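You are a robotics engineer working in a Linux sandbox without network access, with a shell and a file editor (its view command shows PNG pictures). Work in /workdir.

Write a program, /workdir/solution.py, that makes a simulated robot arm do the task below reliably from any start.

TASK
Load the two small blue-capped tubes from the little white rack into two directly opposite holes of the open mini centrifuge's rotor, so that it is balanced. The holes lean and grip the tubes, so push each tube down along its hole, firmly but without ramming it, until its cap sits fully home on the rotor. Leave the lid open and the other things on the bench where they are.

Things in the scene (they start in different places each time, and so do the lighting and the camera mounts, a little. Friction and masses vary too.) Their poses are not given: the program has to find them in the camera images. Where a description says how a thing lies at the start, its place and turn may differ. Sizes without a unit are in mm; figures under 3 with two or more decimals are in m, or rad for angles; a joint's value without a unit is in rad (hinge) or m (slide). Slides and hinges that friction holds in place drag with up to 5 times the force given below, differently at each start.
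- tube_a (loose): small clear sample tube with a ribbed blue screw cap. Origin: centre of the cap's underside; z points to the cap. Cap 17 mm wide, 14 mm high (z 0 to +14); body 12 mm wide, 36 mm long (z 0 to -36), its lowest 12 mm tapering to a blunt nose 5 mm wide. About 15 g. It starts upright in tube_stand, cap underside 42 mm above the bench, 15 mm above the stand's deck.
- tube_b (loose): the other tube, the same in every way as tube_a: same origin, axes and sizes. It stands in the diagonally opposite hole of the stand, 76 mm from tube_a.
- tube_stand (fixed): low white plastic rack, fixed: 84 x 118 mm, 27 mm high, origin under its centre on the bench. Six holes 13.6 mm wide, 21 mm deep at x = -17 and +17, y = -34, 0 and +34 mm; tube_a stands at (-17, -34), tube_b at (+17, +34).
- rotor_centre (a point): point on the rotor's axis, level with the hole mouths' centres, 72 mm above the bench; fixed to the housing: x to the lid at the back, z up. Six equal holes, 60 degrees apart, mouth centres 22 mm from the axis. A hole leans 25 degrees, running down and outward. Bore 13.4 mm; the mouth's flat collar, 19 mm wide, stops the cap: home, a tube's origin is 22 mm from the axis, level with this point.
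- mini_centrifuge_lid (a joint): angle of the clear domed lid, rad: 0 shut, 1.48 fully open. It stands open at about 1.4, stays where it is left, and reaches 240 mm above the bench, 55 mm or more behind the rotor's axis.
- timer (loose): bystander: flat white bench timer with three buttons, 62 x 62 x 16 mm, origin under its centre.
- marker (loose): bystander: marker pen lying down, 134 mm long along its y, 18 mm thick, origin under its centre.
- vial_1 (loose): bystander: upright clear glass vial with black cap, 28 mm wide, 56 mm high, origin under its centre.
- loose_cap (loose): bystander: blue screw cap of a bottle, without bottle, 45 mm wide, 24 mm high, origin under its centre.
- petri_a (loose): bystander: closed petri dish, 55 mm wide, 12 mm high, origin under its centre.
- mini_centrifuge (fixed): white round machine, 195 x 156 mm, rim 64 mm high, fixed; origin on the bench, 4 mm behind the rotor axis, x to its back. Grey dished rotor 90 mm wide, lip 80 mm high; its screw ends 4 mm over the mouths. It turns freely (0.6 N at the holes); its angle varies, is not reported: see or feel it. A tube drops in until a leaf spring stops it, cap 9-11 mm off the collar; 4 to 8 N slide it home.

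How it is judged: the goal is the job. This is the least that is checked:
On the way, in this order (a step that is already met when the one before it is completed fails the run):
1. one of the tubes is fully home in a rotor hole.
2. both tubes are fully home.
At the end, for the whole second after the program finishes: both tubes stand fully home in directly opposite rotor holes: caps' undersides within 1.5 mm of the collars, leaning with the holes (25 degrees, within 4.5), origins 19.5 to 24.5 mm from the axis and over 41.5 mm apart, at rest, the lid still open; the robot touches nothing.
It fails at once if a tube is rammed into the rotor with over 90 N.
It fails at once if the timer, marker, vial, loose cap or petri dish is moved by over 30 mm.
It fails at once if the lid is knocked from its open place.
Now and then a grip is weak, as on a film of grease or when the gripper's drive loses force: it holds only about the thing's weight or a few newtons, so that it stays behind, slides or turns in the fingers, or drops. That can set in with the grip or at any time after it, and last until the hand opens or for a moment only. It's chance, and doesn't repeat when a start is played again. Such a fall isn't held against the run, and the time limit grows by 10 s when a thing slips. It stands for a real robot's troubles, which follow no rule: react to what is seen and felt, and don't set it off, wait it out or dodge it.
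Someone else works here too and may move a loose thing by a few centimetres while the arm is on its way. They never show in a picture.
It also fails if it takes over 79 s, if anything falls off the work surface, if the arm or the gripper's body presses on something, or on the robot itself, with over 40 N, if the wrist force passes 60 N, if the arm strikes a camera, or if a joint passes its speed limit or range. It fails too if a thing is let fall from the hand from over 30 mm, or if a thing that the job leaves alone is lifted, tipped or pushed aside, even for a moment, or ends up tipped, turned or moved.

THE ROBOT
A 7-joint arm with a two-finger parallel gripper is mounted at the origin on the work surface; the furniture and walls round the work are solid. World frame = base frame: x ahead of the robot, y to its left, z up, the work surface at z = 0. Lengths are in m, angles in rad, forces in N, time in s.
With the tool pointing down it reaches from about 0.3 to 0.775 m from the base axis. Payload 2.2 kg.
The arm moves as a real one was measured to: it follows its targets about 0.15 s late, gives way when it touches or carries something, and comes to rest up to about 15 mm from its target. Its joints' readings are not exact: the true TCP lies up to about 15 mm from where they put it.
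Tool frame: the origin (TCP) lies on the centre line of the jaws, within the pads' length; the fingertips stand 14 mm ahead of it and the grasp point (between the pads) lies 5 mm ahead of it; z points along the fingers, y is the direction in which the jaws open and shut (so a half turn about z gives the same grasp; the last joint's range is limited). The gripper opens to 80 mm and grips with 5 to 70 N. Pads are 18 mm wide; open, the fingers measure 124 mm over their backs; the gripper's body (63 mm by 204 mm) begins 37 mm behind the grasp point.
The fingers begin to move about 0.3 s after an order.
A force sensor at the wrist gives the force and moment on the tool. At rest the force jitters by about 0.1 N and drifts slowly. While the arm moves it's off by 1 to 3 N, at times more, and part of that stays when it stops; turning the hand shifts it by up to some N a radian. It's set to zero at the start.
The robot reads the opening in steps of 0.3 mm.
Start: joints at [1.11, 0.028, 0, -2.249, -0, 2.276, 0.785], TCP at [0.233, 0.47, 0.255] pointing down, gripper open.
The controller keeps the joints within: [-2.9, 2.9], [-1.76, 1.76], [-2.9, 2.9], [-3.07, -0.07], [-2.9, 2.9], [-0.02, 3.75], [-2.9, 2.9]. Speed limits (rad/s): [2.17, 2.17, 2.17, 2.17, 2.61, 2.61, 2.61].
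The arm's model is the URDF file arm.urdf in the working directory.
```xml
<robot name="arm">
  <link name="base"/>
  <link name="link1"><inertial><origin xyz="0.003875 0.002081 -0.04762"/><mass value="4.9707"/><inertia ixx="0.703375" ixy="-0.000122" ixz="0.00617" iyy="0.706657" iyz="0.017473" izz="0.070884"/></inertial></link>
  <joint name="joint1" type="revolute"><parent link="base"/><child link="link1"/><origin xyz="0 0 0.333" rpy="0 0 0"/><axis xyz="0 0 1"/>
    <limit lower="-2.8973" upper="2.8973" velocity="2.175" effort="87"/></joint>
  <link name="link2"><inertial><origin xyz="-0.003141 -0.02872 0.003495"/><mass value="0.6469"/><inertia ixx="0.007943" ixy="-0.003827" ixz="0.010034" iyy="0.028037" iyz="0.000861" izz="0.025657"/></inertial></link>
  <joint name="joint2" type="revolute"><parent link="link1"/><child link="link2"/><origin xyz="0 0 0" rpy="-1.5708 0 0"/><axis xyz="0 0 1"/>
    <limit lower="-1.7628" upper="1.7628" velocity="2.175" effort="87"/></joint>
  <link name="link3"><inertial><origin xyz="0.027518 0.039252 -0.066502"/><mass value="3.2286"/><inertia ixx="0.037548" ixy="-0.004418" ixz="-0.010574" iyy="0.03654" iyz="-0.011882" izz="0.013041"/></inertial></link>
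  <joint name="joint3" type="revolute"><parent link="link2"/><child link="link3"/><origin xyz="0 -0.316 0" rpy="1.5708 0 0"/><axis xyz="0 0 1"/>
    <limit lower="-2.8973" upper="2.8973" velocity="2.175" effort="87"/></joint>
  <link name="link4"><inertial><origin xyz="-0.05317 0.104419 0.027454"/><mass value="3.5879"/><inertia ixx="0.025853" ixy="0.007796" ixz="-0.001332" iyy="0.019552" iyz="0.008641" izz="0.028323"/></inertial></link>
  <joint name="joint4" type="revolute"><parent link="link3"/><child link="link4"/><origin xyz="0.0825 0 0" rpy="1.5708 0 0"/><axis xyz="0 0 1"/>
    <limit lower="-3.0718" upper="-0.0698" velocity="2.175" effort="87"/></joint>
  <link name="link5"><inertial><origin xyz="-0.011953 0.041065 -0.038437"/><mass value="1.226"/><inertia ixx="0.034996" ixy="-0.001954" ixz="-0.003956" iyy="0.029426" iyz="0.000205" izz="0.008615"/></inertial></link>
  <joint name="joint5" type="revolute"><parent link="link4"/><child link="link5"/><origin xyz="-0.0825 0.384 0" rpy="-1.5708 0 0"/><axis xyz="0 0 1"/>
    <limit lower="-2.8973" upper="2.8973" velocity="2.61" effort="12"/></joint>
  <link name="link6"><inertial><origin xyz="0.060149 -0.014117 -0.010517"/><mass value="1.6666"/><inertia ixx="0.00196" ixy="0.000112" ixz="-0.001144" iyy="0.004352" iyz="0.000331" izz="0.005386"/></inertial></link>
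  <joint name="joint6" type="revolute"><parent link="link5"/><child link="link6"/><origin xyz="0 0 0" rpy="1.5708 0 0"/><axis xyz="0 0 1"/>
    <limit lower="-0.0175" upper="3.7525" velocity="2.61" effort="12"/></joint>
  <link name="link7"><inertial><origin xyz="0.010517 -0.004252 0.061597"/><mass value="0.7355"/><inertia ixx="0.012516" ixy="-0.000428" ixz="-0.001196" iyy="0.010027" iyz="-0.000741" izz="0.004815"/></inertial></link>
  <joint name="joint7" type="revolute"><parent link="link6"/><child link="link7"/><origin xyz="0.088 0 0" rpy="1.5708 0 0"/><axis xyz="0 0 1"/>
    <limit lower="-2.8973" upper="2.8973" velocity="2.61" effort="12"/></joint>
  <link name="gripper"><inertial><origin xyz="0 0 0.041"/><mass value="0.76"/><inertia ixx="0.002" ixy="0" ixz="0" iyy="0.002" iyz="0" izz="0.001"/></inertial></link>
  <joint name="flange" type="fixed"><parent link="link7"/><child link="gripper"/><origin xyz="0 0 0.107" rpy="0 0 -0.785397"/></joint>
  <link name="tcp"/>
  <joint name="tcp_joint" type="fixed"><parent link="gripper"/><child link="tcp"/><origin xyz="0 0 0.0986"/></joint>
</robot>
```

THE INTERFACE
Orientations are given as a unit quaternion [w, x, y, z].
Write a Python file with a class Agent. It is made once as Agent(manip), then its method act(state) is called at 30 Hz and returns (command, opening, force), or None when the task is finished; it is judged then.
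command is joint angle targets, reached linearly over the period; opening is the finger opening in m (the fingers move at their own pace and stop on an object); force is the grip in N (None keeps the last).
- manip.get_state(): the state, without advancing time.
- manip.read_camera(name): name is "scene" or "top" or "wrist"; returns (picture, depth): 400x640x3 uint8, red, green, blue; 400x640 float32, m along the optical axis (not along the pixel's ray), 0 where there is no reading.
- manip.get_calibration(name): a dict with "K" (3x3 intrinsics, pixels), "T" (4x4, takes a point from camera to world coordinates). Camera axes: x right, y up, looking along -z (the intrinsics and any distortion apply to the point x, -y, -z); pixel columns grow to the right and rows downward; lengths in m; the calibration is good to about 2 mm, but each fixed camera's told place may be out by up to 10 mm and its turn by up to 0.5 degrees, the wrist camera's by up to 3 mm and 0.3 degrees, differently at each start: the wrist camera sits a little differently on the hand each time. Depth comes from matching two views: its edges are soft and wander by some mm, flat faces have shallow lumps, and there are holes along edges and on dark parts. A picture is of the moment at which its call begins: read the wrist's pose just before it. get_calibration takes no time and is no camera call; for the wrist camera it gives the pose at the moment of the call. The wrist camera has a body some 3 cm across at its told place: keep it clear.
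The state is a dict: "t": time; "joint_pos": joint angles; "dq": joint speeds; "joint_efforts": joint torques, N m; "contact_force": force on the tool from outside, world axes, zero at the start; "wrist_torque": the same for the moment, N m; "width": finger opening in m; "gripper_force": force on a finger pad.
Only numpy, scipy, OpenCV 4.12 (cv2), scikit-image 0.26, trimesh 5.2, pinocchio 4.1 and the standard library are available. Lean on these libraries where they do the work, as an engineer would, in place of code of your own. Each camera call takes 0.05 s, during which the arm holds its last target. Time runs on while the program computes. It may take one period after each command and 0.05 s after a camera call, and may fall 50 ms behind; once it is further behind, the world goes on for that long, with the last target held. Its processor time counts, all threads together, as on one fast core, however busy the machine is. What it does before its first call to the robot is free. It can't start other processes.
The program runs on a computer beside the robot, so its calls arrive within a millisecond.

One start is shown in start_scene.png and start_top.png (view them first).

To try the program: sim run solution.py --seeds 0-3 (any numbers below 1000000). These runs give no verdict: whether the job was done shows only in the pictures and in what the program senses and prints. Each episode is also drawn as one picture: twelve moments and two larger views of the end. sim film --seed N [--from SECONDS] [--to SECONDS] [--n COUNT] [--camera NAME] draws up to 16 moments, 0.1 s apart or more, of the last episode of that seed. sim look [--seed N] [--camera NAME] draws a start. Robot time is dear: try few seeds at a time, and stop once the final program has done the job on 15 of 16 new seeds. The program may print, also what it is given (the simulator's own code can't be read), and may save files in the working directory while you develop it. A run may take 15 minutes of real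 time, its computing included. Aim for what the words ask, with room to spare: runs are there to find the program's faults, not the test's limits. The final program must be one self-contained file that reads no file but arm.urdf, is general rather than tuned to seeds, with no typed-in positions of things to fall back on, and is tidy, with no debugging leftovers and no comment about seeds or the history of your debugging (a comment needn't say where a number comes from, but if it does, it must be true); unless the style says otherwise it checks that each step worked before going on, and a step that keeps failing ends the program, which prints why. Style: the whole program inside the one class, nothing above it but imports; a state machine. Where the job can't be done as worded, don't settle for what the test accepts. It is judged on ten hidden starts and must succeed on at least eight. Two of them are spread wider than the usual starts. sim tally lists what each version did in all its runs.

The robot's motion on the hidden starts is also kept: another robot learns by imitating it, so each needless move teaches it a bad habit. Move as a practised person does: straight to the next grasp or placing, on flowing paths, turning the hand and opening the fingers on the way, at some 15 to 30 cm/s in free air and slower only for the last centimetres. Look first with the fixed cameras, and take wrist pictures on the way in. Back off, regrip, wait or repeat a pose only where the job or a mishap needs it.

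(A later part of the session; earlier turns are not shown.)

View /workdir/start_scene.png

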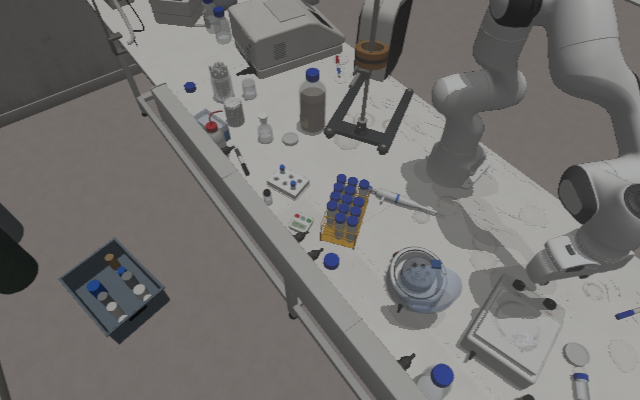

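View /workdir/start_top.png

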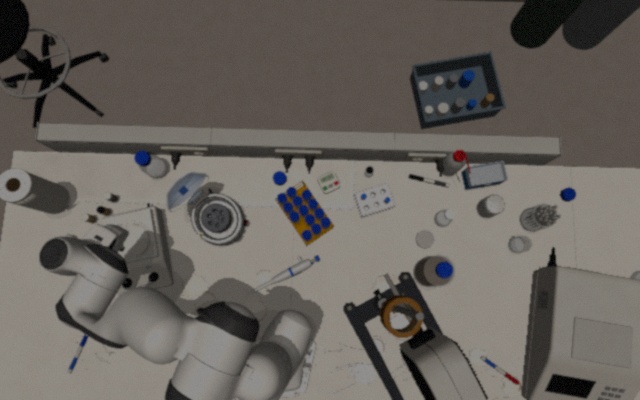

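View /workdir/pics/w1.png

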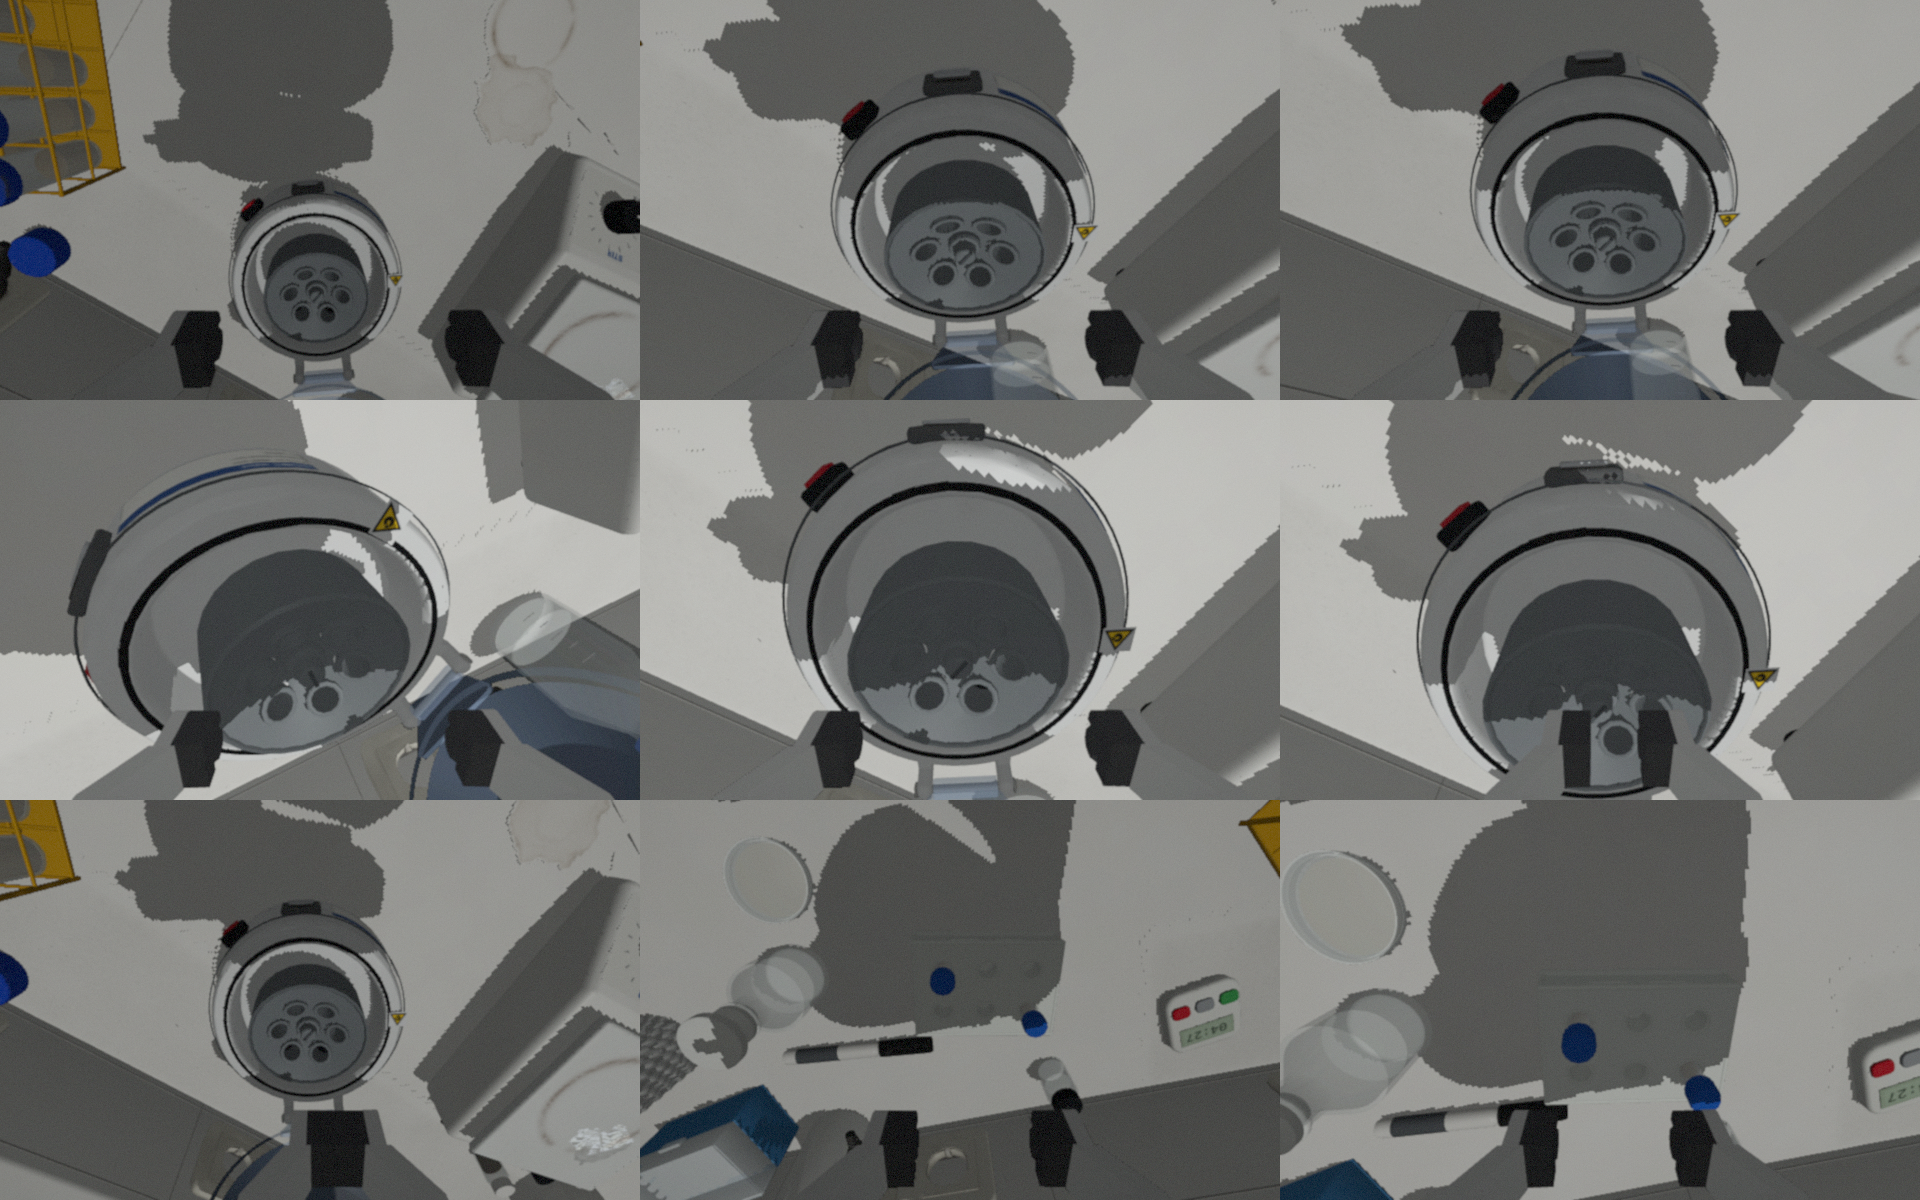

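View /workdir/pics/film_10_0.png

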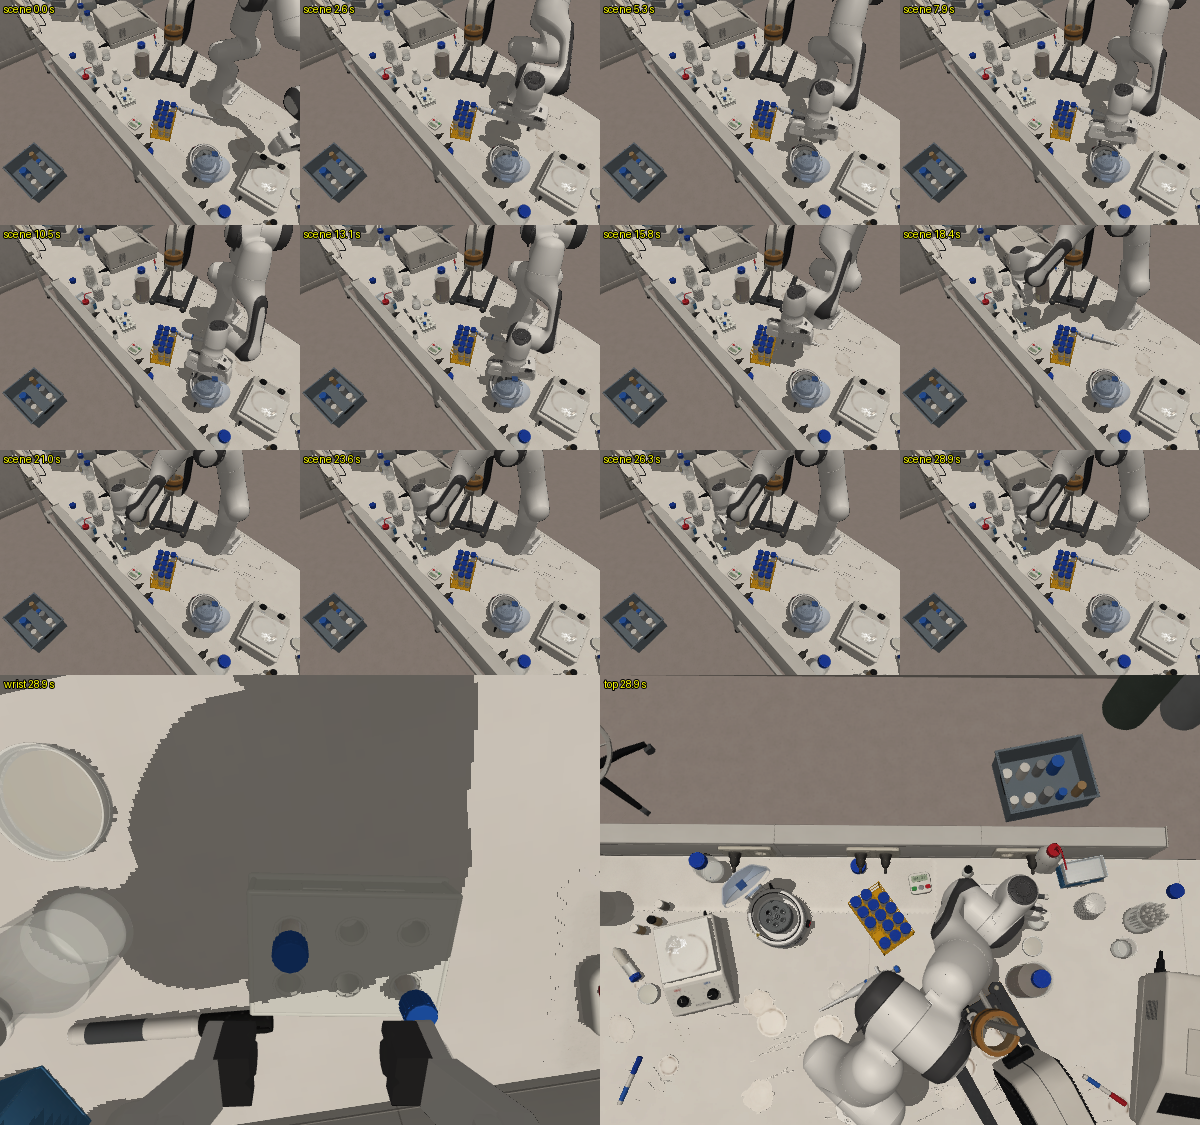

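```bash
cd /workdir; cat > dev/view3.py <<'E'
from c import *
from scipy.optimize import least_squares
L=[];R=[]
for f,c0 in zip(sorted(glob.glob('data/p1_*')),([.434,.218],[.414,.25])):
    log,pics=pickle.load(open(f,'rb'))
    for k in (0,1,4,6):
        tag,st,i,z,c=pics[k];P=cloud(z,c)
        Q=P[z>0];Q=Q[np.hypot(*(Q[:,:2]-c0).T)<.06];Q=Q[Q[:,2]<.1]
        top=np.percentile(Q[:,2],97);E=Q[Q[:,2]>top-.002]
        r=least_squares(lambda p:np.hypot(*(E[:,:2]-p[:2]).T)-p[2],[*c0,.043],loss='soft_l1',f_scale=.002).x
        B=P[(z>0)&(abs(P[...,2])<.015)];w=np.linalg.lstsq(np.c_[B[:,:2]-r[:2],np.ones(len(B))],B[:,2],rcond=None)[0]
        print(tag,r,top,w)
        p=np.linalg.inv(c['T'])@[*r[:2],top-.008,1];K=c['K'];u=K[0,2]+K[0,0]*p[0]/-p[2];v=K[1,2]-K[0,0]*p[1]/-p[2];h=int(.055*K[0,0]/-p[2])
        M=np.array([[225/h,0,225-u*225/h],[0,225/h,225-v*225/h]])
        im=cm(P[...,2],top-.025,top+.003);im[z==0]=0
        a=cv2.warpAffine(im,M,(450,450),flags=0);b=cv2.warpAffine(cv2.convertScaleAbs(i[...,::-1],alpha=1.8),M,(450,450))
        pr=np.zeros((225,450,3),'u1');rr=np.hypot(*(Q[:,:2]-r[:2]).T);x=(rr*8000).astype(int);y=((top+.003-Q[:,2])*8000).astype(int);ok=(x<450)&(y>=0)&(y<225);pr[::40]=60;pr[:,::40]=60;pr[y[ok],x[ok]]=255
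        L.append(np.vstack([a,b,pr]))
cv2.imwrite('pics/r0.png',grid(L[:4],4));cv2.imwrite('pics/r1.png',grid(L[4:],4))
E
python dev/view3.py
```

View /workdir/pics/r0.png

View /workdir/pics/r1.png

```text
far [0.4542 0.2145 0.0403] 0.08463829576365885 [ 0.0263 -0.0049  0.0069]
mid [0.4526 0.2167 0.0413] 0.08535569288831966 [ 0.0275 -0.0016  0.0071]
front [0.4526 0.2174 0.0415] 0.08503353767594576 [0.0276 0.0017 0.0064]
shut [0.4539 0.2159 0.0406] 0.08516498897038673 [ 0.0266 -0.0019  0.0071]
far [0.4172 0.2498 0.041 ] 0.086686651652736 [ 0.0279 -0.0039  0.0085]
mid [0.4148 0.2518 0.0417] 0.0865718205883008 [0.0273 0.0003 0.0081]
front [0.415  0.2518 0.042 ] 0.08586543659985549 [0.028  0.0011 0.0071]
shut [0.4166 0.2505 0.0414] 0.08683934614359468 [ 0.0279 -0.0018  0.0085]
```

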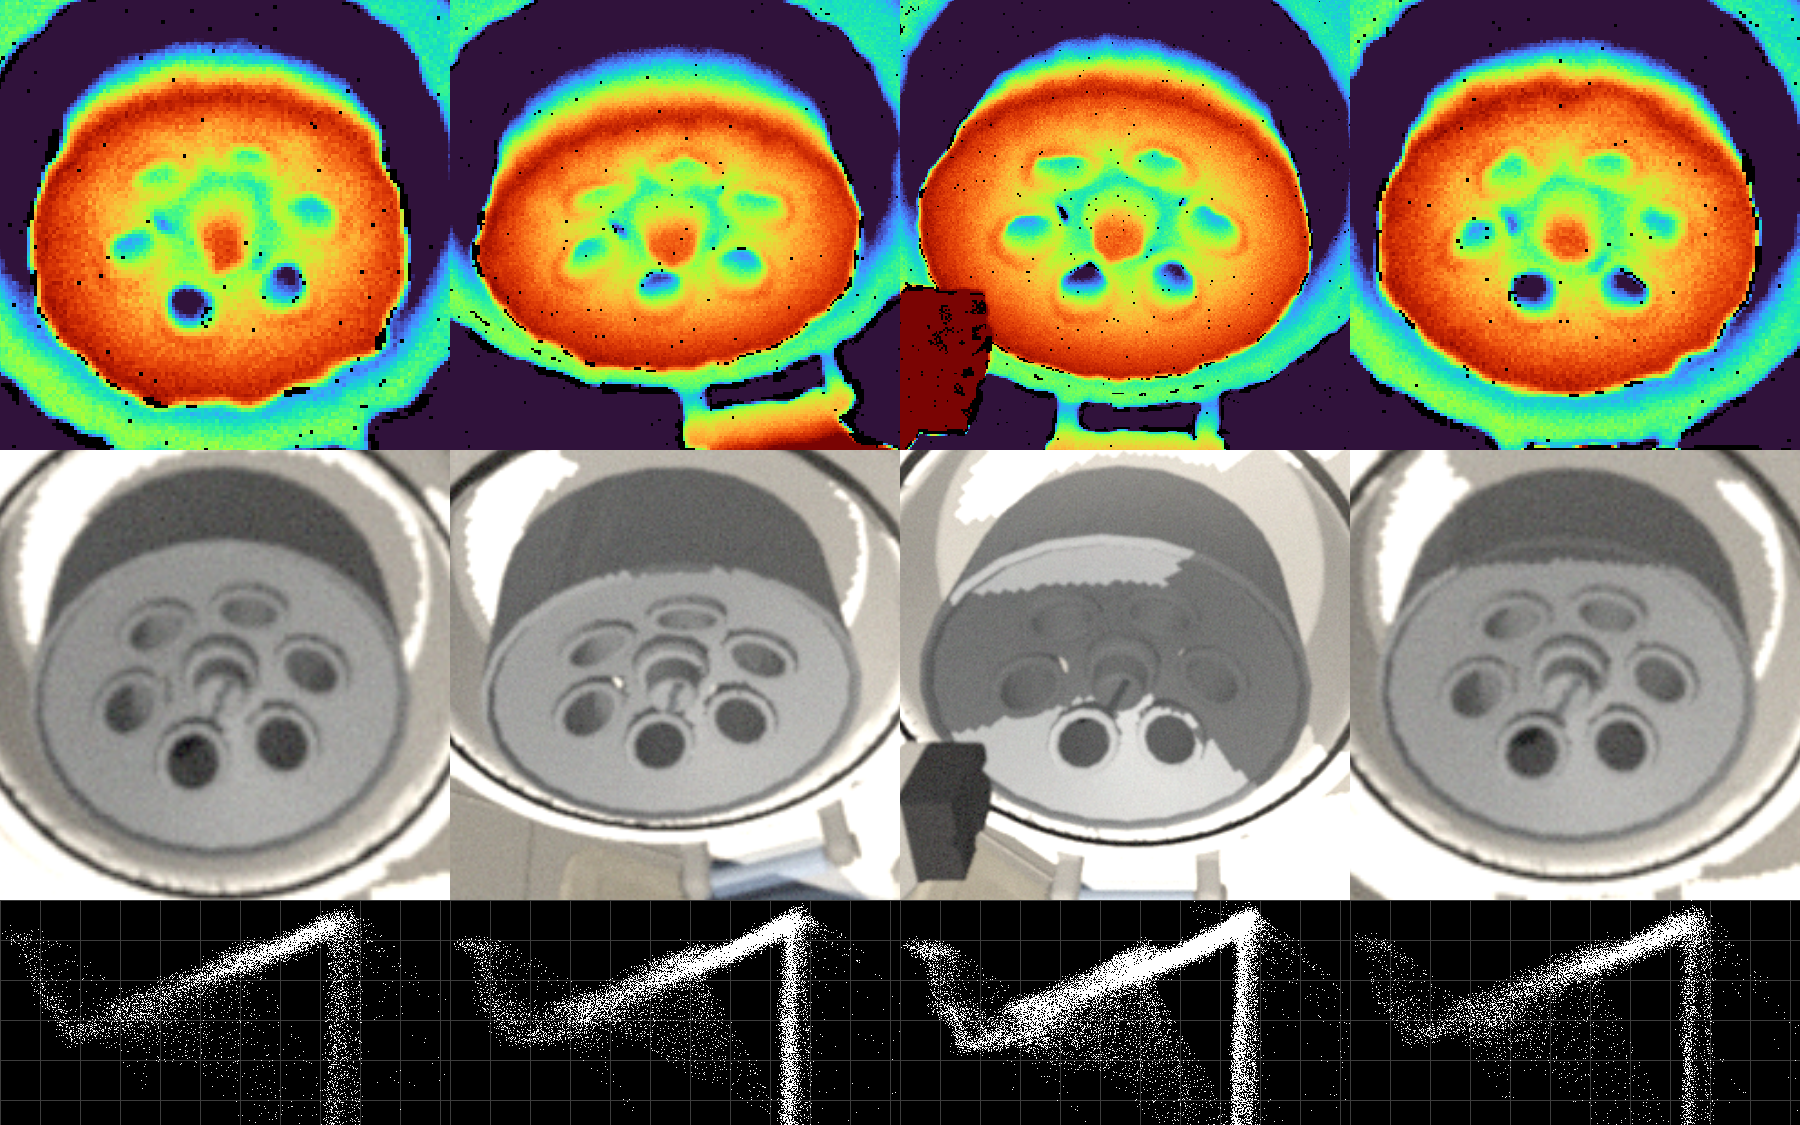

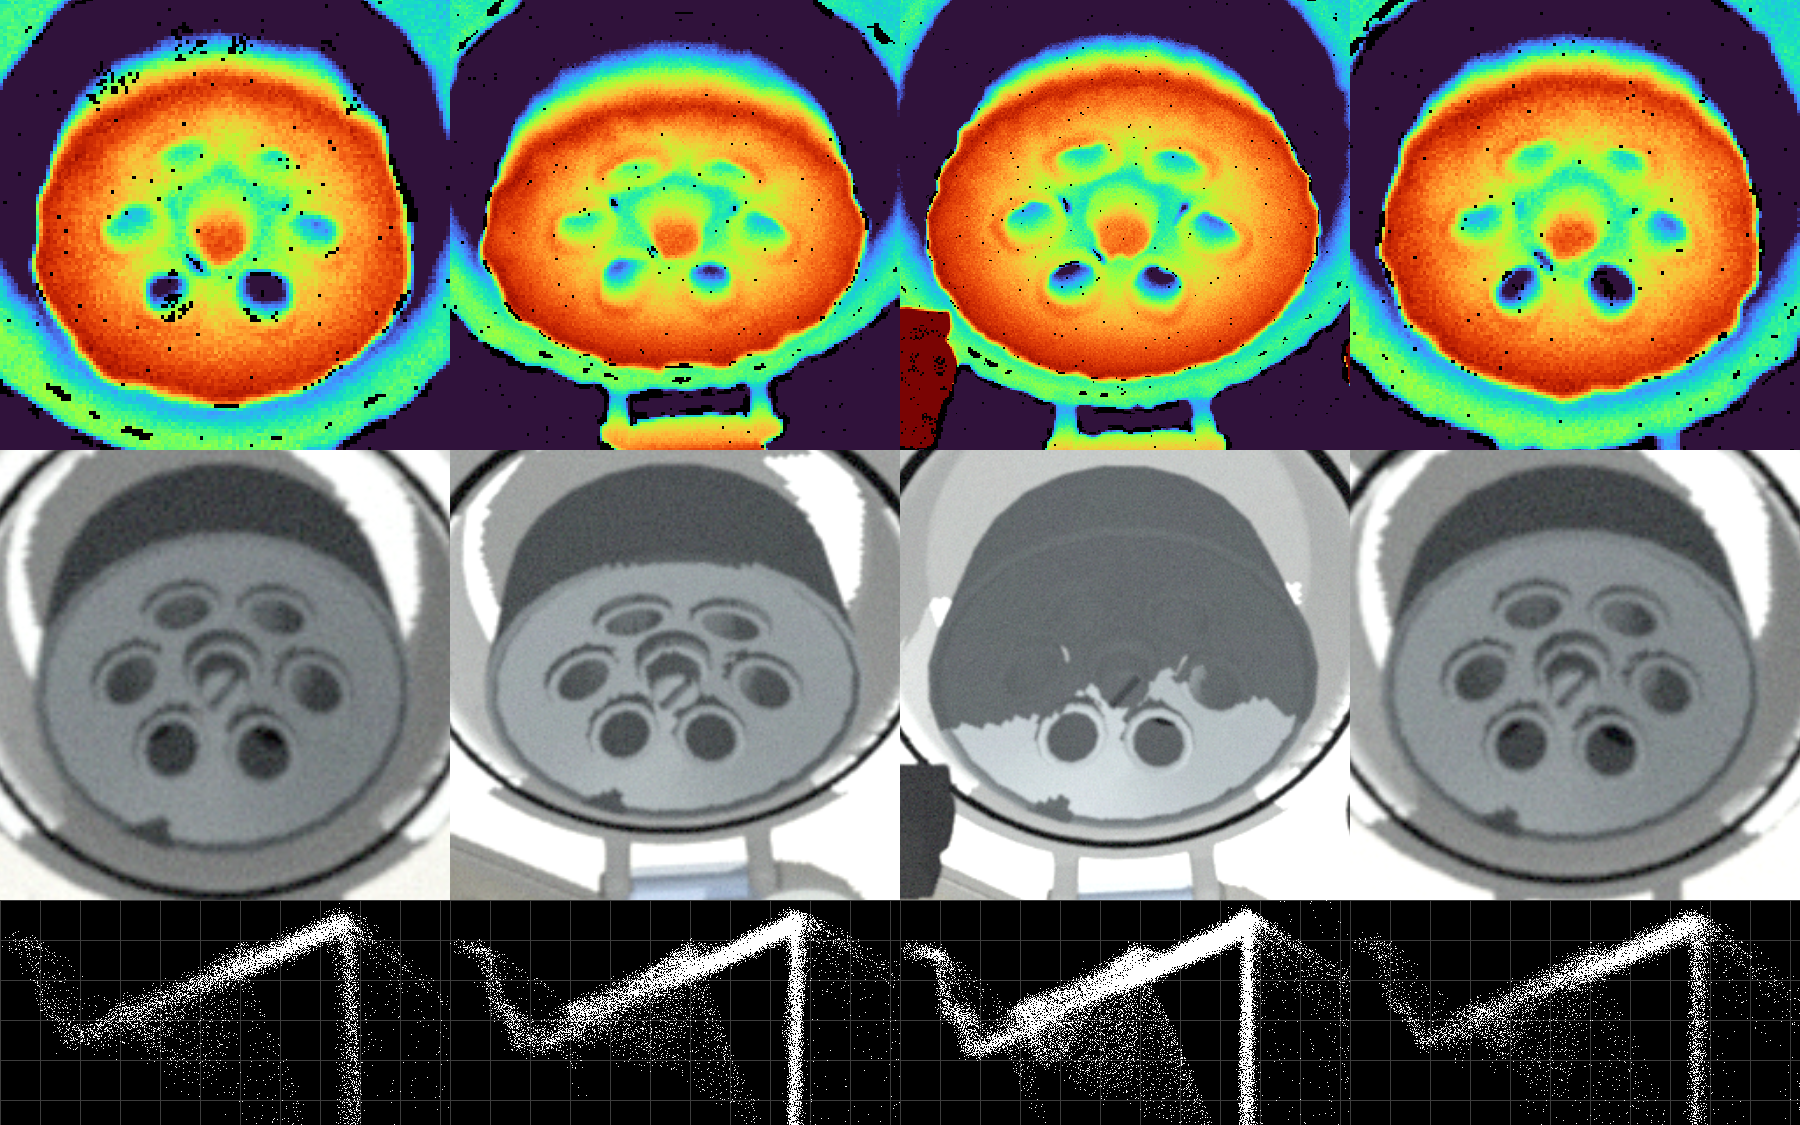

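```bash
cd /workdir; cat > dev/id.py <<'E'
from c import *
from base import Base
import pinocchio as pin
class A(Base):
    def run(s): yield
a=A(None)
X=[];Y=[];V=[];AC=[]
for f in sorted(glob.glob('data/p1_*')):
    log,pics=pickle.load(open(f,'rb'))
    for k in range(2,len(log)-1):
        st=log[k][3];c=np.clip(log[k-1][2],-2.8973,9);q=st['joint_pos'];dq=st['dq']
        if c[6]<-2.85 or abs(dq).max()>1.5:continue
        J=pin.computeFrameJacobian(a.model,a.data,q,a.f,pin.LOCAL_WORLD_ALIGNED).copy()
        R=a.fk(q)[:3,:3]
        ddq=(log[k+1][3]['dq']-log[k-1][3]['dq'])/(log[k+1][3]['t']-log[k-1][3]['t'])
        e=c-q;tau=st['joint_efforts']-pin.rnea(a.model,a.data,q,dq,0*dq)
        Jf=J[:3]+pin.skew(R[:,2]*.0986)@J[3:]
        X.append(np.c_[np.diag(e),np.diag(-dq),J[:3].T@J[:3]@e,Jf.T@Jf@e,J[3:].T@J[3:]@e,-J[:3].T@J[:3]@dq,-Jf.T@Jf@dq,-J[3:].T@J[3:]@dq,np.diag(np.tanh(dq/.02)),np.eye(7)]);Y.append(tau);V.append(dq);AC.append(pin.crba(a.model,a.data,q)@ddq)
X=np.array(X);Y=np.array(Y);V=np.array(V);AC=np.array(AC)
w=np.linalg.lstsq(X.reshape(-1,X.shape[2]),Y.ravel(),rcond=None)[0]
print(w[:7],w[7:14],w[14:20],w[20:27],w[27:],sep='\n');print(Y.std(0),(Y-X@w).std(0))
for j in range(7):
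    m=abs(V[:,j])>.02
    A_=np.c_[np.sign(V[m,j]),V[m,j],AC[m,j],np.ones(m.sum())];ww=np.linalg.lstsq(A_,Y[m,j],rcond=None)[0];print(j,m.sum(),ww,(A_@ww-Y[m,j]).std())
L=[]
for f in sorted(glob.glob('data/start_*.pkl')):
    i=pickle.load(open(f,'rb'))['wrist'][0]
    L.append(cv2.resize(cv2.convertScaleAbs(np.hstack([i[290:,140:250],i[290:,410:520]])[...,::-1],alpha=1.8),None,fx=4,fy=4,interpolation=0))
cv2.imwrite('pics/f.png',grid(L,2))
E
python dev/id.py
```

View /workdir/pics/f.png

```text
[43.1478 25.5298 41.8558 26.9291 27.9089 20.7772  6.3491]
[ 9.304   5.5389 36.7788  7.5351  2.9366  3.0213  0.9594]
[  2.0374 391.7094  10.2643  -3.6455  45.0608   2.1989]
[ 0.2506  0.1387  1.1948  0.3192 -0.0279  0.173   0.0948]
[-0.0635 -0.5783 -0.0418  0.3393 -0.0902  0.143  -0.1109]
[0.8045 1.2453 0.6665 0.7681 0.5644 0.7245 0.3109] [0.1949 0.3148 0.1727 0.2247 0.162  0.209  0.1539]
0 150 [ 0.8791 -0.5437  1.1305 -0.2347] 0.07287935662361686
1 140 [ 0.9648  0.1003  1.2511 -1.6366] 0.11516182607439872
2 25 [ 0.4927 -0.6221  1.2249  0.1405] 0.0483602310602916
3 169 [0.6953 0.8649 0.8491 0.7905] 0.20679322268278136
4 88 [ 0.7946 -0.0757  2.0144  0.0903] 0.03663781743491259
5 121 [ 0.9032 -0.0273  0.3513  0.4196] 0.06515173558577793
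6 181 [ 0.3605 -0.0413  7.4632 -0.1514] 0.035128541614564295
```

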